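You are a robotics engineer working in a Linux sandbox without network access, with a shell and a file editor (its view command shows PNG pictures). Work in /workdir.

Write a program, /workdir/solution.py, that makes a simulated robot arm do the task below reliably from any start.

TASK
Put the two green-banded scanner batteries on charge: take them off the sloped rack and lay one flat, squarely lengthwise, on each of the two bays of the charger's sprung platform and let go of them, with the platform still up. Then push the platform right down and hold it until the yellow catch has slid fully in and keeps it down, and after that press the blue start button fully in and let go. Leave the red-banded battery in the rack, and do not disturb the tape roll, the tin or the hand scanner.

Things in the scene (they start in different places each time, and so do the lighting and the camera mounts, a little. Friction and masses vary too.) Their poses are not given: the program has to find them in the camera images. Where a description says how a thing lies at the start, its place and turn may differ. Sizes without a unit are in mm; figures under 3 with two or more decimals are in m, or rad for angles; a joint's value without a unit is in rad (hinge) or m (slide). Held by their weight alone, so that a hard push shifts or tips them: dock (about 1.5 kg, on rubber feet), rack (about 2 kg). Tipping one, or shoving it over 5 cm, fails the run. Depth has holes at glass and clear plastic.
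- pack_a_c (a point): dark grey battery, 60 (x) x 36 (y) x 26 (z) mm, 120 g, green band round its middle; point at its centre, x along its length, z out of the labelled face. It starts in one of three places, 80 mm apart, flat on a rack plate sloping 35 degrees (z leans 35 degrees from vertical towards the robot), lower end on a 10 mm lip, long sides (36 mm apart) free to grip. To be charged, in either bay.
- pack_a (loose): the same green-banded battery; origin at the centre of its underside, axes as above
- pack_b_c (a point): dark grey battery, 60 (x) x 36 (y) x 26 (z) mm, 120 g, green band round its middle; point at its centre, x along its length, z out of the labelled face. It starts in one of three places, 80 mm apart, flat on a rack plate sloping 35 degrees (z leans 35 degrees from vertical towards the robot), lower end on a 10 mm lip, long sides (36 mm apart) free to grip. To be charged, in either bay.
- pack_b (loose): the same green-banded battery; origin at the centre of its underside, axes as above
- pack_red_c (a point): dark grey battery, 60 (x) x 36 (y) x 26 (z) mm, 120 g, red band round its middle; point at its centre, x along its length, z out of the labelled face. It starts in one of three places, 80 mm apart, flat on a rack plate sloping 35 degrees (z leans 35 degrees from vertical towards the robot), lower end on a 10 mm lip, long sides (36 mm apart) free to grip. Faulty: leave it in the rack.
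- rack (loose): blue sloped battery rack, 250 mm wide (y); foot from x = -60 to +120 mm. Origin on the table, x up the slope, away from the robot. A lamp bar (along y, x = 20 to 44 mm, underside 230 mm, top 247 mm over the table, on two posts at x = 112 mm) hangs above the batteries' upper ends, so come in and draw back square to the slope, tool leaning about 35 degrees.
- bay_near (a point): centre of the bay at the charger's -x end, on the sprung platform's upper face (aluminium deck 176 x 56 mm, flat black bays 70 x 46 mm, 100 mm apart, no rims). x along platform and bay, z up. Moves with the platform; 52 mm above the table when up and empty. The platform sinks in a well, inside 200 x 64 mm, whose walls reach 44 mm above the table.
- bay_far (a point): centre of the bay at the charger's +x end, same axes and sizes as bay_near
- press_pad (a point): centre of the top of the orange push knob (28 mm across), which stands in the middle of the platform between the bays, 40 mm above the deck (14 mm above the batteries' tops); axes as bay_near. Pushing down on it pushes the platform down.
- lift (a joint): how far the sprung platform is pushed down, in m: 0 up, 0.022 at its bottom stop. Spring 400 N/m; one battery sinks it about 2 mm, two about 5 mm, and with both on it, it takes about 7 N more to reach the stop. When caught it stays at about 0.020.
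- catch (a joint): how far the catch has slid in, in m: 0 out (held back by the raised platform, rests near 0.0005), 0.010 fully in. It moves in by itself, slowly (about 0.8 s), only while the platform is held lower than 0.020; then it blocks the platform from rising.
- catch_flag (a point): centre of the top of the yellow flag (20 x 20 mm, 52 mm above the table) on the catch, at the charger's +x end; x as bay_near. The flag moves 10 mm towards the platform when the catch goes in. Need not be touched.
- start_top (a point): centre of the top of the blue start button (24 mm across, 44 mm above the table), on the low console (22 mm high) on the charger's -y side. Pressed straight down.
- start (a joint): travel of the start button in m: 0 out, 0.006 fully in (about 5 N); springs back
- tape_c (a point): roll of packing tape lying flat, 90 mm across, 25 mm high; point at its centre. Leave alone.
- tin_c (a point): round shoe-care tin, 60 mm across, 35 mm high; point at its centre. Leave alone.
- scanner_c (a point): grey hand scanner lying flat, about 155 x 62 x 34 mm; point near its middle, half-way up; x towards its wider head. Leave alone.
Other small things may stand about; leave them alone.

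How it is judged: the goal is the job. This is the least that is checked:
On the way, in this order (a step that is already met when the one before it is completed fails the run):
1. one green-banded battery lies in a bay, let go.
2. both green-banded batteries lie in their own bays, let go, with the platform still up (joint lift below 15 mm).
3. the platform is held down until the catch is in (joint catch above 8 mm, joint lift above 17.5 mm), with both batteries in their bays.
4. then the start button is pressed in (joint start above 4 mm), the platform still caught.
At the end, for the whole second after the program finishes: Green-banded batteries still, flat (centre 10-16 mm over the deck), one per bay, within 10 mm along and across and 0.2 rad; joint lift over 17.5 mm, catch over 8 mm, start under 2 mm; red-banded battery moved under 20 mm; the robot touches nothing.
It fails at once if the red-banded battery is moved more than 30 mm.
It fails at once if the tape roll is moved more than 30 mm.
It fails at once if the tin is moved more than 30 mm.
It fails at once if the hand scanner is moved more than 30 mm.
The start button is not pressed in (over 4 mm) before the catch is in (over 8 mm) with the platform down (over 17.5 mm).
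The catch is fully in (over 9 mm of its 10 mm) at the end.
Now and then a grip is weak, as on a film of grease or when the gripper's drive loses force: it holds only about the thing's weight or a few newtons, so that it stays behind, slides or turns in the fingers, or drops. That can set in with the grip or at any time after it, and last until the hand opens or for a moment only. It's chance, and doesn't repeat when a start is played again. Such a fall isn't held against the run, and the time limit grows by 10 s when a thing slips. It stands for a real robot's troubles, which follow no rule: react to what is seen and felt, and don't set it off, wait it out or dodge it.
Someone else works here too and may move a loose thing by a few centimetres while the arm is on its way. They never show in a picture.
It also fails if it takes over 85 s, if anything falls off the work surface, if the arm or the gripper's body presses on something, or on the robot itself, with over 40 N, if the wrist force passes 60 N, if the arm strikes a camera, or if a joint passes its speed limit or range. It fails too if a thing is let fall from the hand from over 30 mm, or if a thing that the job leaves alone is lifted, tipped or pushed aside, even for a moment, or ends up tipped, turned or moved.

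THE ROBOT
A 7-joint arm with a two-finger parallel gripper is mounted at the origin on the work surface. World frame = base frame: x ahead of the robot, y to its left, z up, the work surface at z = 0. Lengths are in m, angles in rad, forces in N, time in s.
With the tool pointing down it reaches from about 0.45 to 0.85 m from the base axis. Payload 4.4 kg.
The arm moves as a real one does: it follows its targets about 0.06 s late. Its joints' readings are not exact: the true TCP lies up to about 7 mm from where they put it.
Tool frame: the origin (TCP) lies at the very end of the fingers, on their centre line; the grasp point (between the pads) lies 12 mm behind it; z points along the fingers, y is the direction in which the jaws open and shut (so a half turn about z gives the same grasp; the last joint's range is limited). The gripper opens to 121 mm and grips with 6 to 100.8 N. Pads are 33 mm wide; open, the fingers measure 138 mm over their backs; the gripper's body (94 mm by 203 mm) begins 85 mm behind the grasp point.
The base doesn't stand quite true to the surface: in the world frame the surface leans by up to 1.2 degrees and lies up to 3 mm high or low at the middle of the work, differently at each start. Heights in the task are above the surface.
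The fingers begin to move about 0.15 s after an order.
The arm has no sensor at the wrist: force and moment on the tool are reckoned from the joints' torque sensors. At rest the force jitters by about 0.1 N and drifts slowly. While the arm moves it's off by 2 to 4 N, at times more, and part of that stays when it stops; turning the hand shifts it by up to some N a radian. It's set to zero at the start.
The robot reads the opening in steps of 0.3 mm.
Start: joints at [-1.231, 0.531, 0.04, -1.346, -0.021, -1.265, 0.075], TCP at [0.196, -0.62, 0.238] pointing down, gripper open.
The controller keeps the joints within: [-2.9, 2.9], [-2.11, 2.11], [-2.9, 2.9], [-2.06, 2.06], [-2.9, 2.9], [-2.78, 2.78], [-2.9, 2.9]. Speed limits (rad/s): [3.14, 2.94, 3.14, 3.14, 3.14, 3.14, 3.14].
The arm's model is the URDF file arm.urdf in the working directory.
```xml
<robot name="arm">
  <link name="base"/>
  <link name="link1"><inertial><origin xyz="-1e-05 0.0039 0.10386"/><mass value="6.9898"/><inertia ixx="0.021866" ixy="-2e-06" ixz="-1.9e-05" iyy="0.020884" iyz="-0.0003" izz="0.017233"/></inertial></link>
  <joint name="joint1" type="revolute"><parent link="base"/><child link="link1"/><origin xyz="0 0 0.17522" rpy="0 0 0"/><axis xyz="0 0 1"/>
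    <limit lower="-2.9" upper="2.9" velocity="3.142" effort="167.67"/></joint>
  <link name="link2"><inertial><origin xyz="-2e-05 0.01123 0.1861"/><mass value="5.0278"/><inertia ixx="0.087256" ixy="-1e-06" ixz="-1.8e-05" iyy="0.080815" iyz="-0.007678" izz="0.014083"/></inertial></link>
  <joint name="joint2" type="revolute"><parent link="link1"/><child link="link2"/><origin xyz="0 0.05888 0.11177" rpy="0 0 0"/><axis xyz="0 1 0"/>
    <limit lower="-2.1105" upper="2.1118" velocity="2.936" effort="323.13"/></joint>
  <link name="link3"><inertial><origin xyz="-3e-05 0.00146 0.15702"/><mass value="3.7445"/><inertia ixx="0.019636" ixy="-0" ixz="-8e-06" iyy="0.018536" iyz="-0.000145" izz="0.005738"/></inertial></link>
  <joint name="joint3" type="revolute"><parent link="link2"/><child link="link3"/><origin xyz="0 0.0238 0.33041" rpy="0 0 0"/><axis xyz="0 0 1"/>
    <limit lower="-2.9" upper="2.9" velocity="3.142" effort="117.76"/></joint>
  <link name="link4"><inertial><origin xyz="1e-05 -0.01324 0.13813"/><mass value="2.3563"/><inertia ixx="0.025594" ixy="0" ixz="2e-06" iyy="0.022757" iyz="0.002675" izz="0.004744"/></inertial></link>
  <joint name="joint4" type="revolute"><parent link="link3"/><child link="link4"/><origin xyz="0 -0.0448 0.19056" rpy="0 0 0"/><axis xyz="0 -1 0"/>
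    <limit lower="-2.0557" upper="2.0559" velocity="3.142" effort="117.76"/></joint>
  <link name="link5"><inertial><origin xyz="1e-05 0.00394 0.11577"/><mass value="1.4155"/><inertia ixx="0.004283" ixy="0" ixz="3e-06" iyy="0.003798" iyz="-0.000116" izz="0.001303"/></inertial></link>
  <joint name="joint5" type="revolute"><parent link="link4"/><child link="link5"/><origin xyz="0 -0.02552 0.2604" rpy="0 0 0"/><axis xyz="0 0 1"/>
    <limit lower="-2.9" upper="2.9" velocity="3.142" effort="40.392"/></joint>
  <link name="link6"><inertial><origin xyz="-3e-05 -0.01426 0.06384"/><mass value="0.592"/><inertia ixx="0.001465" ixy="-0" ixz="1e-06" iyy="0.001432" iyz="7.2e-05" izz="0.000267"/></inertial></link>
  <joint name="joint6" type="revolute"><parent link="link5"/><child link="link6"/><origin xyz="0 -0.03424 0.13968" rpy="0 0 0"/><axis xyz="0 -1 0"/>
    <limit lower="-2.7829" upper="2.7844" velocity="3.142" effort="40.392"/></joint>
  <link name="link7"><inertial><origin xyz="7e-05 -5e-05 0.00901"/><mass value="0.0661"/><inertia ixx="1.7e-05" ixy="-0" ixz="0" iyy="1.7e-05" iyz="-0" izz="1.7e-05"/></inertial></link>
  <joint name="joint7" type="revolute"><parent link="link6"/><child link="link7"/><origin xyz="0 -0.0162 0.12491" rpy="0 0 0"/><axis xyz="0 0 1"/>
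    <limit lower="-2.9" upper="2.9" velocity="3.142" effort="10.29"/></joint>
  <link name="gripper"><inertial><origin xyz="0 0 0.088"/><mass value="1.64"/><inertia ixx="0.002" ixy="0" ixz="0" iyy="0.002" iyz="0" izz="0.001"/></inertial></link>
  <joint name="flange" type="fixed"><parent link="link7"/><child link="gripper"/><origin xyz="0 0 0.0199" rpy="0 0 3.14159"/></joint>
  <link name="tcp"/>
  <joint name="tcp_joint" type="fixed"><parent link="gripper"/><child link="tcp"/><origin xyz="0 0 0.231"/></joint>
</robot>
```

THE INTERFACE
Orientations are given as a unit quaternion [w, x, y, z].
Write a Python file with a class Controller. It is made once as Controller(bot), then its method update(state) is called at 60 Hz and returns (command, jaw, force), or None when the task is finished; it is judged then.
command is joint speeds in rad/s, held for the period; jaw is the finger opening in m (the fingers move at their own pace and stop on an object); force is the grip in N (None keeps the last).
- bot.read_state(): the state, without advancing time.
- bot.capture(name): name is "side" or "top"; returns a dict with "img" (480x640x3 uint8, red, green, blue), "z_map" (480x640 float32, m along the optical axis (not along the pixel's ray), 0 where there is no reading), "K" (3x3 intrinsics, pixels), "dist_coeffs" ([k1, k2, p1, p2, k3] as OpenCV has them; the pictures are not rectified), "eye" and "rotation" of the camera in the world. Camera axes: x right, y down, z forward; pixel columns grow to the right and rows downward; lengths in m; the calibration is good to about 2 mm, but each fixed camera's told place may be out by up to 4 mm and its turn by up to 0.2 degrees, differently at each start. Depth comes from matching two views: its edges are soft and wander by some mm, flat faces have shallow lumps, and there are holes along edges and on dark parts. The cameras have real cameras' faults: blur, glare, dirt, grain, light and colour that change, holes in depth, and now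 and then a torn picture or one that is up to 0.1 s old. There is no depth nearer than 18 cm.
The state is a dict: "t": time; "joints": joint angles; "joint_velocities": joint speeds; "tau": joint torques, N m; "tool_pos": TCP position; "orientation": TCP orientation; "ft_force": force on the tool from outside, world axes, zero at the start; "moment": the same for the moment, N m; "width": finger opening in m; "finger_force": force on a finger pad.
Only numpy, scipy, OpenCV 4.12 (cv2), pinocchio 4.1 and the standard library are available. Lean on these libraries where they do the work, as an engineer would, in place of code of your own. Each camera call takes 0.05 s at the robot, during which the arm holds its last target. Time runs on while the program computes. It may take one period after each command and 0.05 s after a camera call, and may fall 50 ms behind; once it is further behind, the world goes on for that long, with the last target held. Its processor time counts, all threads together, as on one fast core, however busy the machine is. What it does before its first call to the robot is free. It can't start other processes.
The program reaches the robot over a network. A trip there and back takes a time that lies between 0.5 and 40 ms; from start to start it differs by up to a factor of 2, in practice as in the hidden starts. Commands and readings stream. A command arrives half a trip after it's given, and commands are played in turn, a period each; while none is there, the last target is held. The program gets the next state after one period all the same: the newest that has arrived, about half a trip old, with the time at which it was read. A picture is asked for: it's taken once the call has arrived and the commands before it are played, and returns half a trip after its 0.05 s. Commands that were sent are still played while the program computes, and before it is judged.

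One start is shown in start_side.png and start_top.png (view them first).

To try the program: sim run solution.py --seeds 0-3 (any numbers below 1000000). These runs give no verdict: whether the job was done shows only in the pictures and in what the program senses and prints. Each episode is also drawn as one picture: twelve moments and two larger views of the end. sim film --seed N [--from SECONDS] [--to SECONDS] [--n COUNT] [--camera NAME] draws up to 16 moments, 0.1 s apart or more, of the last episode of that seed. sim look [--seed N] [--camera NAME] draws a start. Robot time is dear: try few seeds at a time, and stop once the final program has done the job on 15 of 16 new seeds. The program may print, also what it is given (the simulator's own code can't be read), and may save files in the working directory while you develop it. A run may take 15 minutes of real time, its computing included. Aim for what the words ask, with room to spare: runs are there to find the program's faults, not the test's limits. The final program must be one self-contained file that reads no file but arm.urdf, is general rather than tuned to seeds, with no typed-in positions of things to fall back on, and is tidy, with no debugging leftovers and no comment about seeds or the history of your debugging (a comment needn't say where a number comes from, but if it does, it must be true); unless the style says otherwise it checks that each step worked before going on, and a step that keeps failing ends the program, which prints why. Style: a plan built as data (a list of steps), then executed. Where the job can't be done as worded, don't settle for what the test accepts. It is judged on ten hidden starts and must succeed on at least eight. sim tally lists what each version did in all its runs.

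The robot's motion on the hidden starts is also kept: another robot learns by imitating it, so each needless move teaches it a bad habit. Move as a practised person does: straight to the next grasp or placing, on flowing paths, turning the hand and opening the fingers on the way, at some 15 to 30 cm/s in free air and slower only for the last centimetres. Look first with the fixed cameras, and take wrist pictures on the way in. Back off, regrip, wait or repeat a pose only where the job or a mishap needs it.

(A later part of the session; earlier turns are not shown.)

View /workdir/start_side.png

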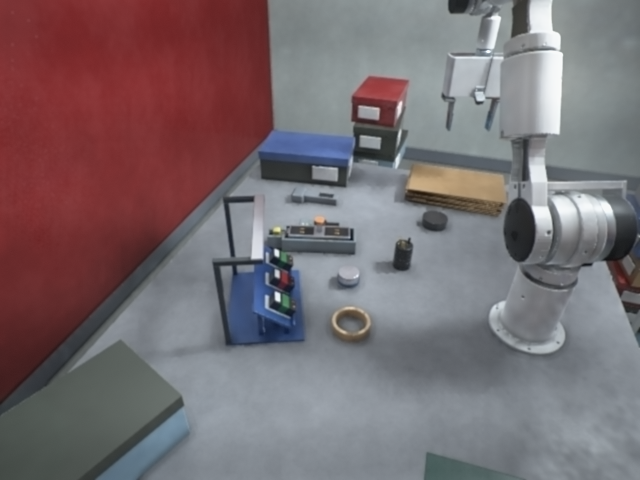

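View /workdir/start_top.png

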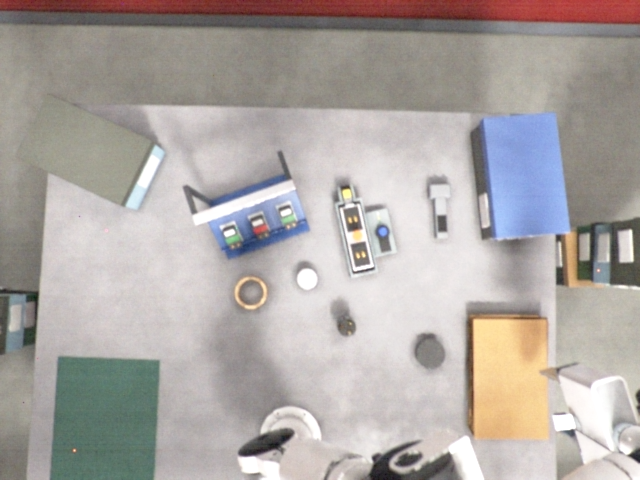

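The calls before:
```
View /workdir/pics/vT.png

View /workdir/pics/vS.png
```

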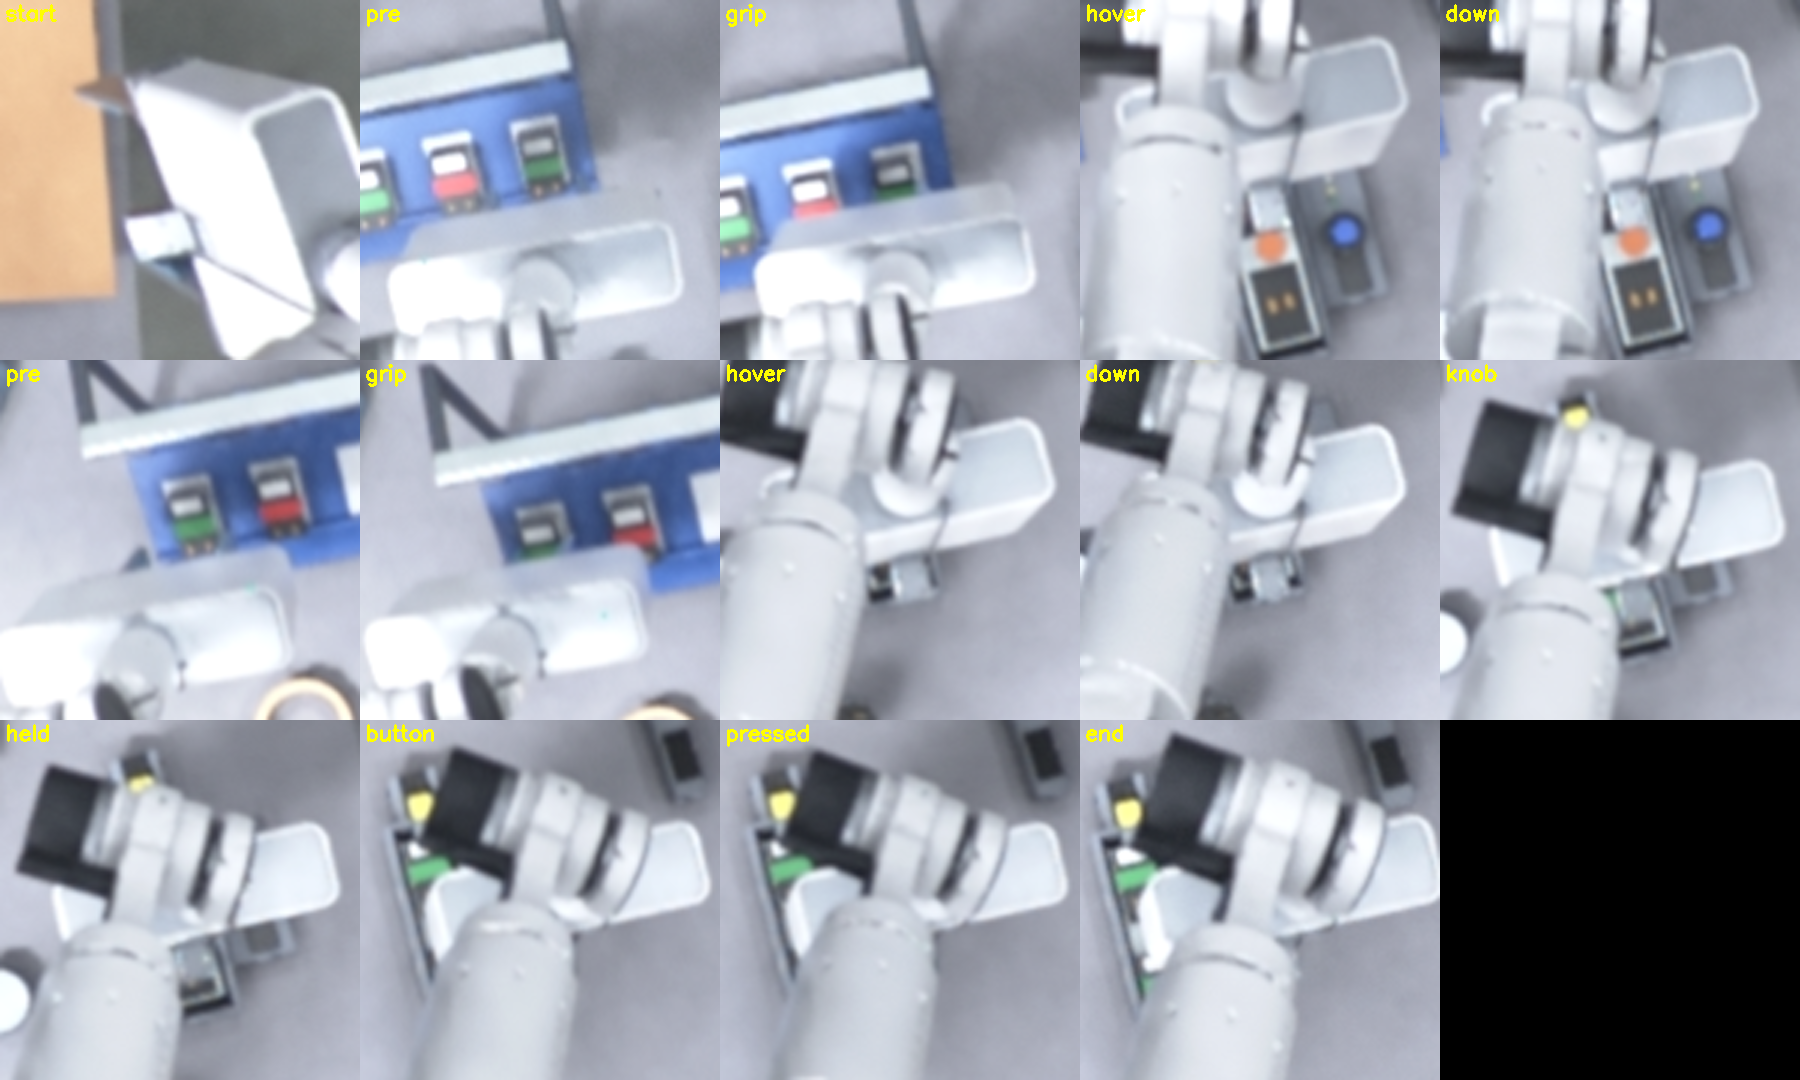

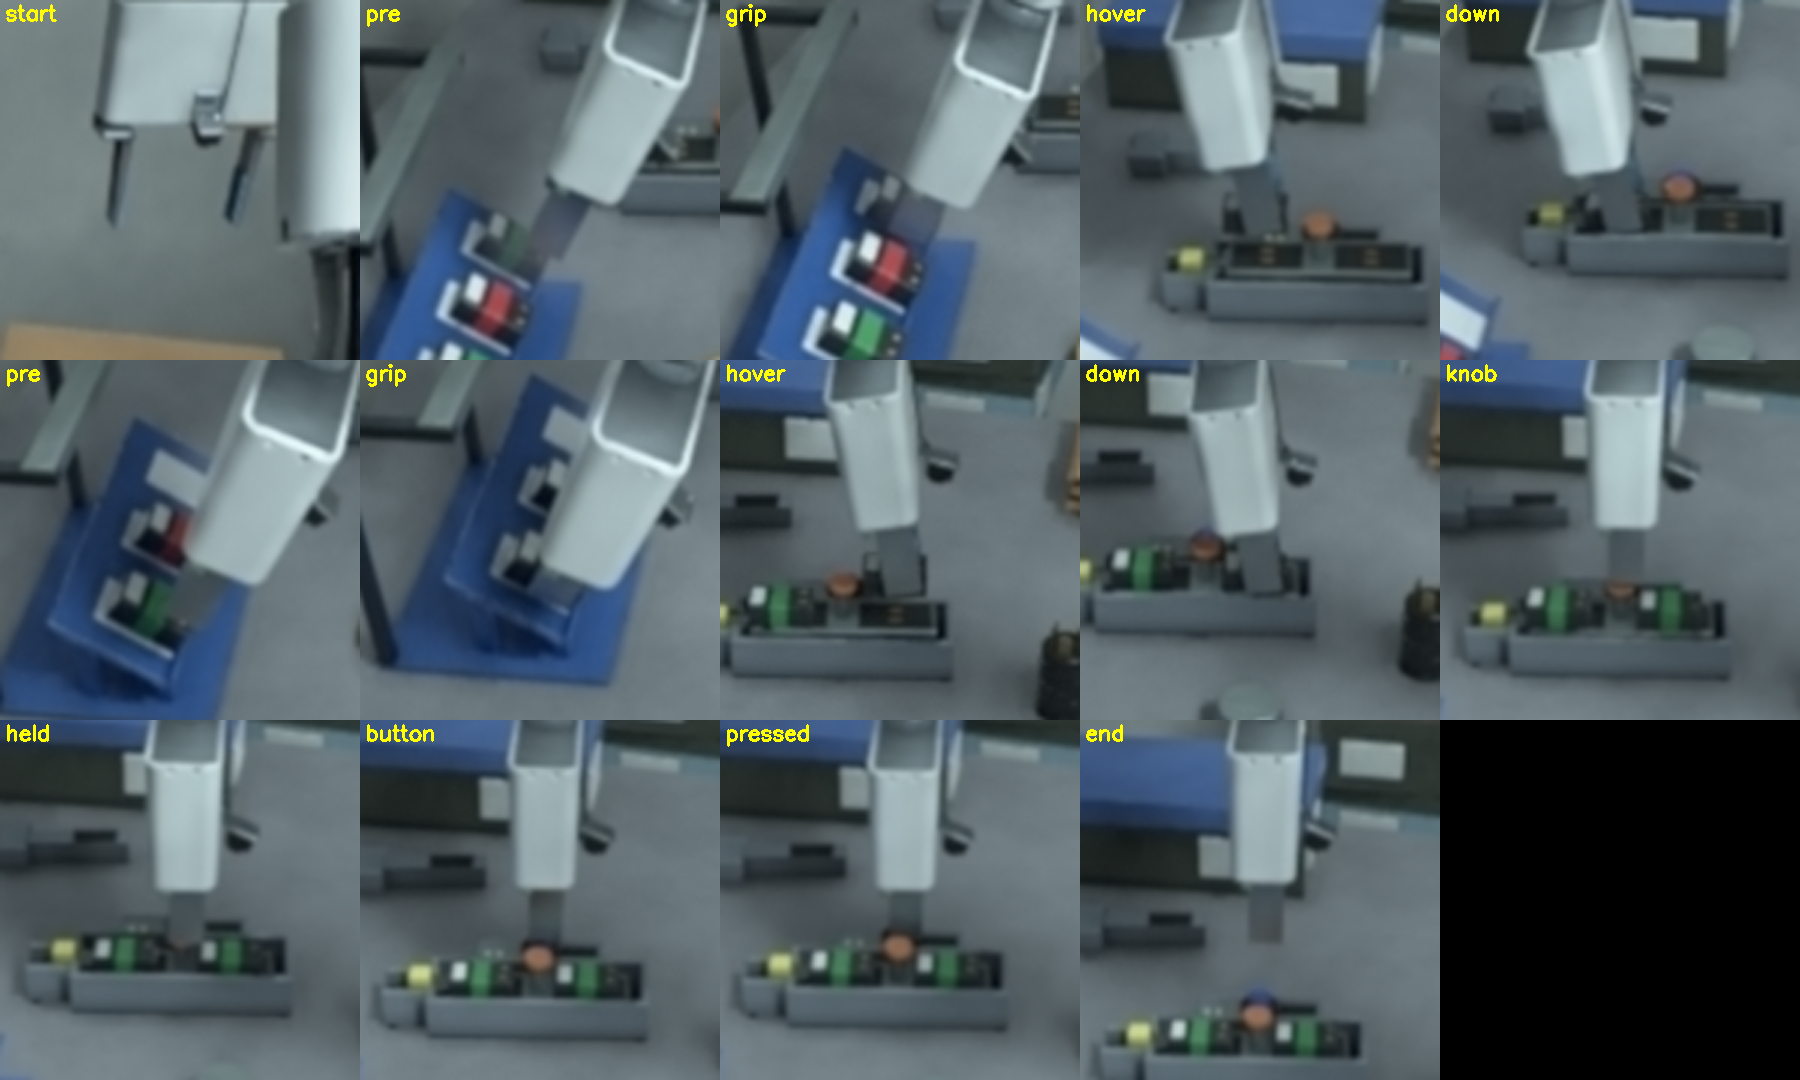

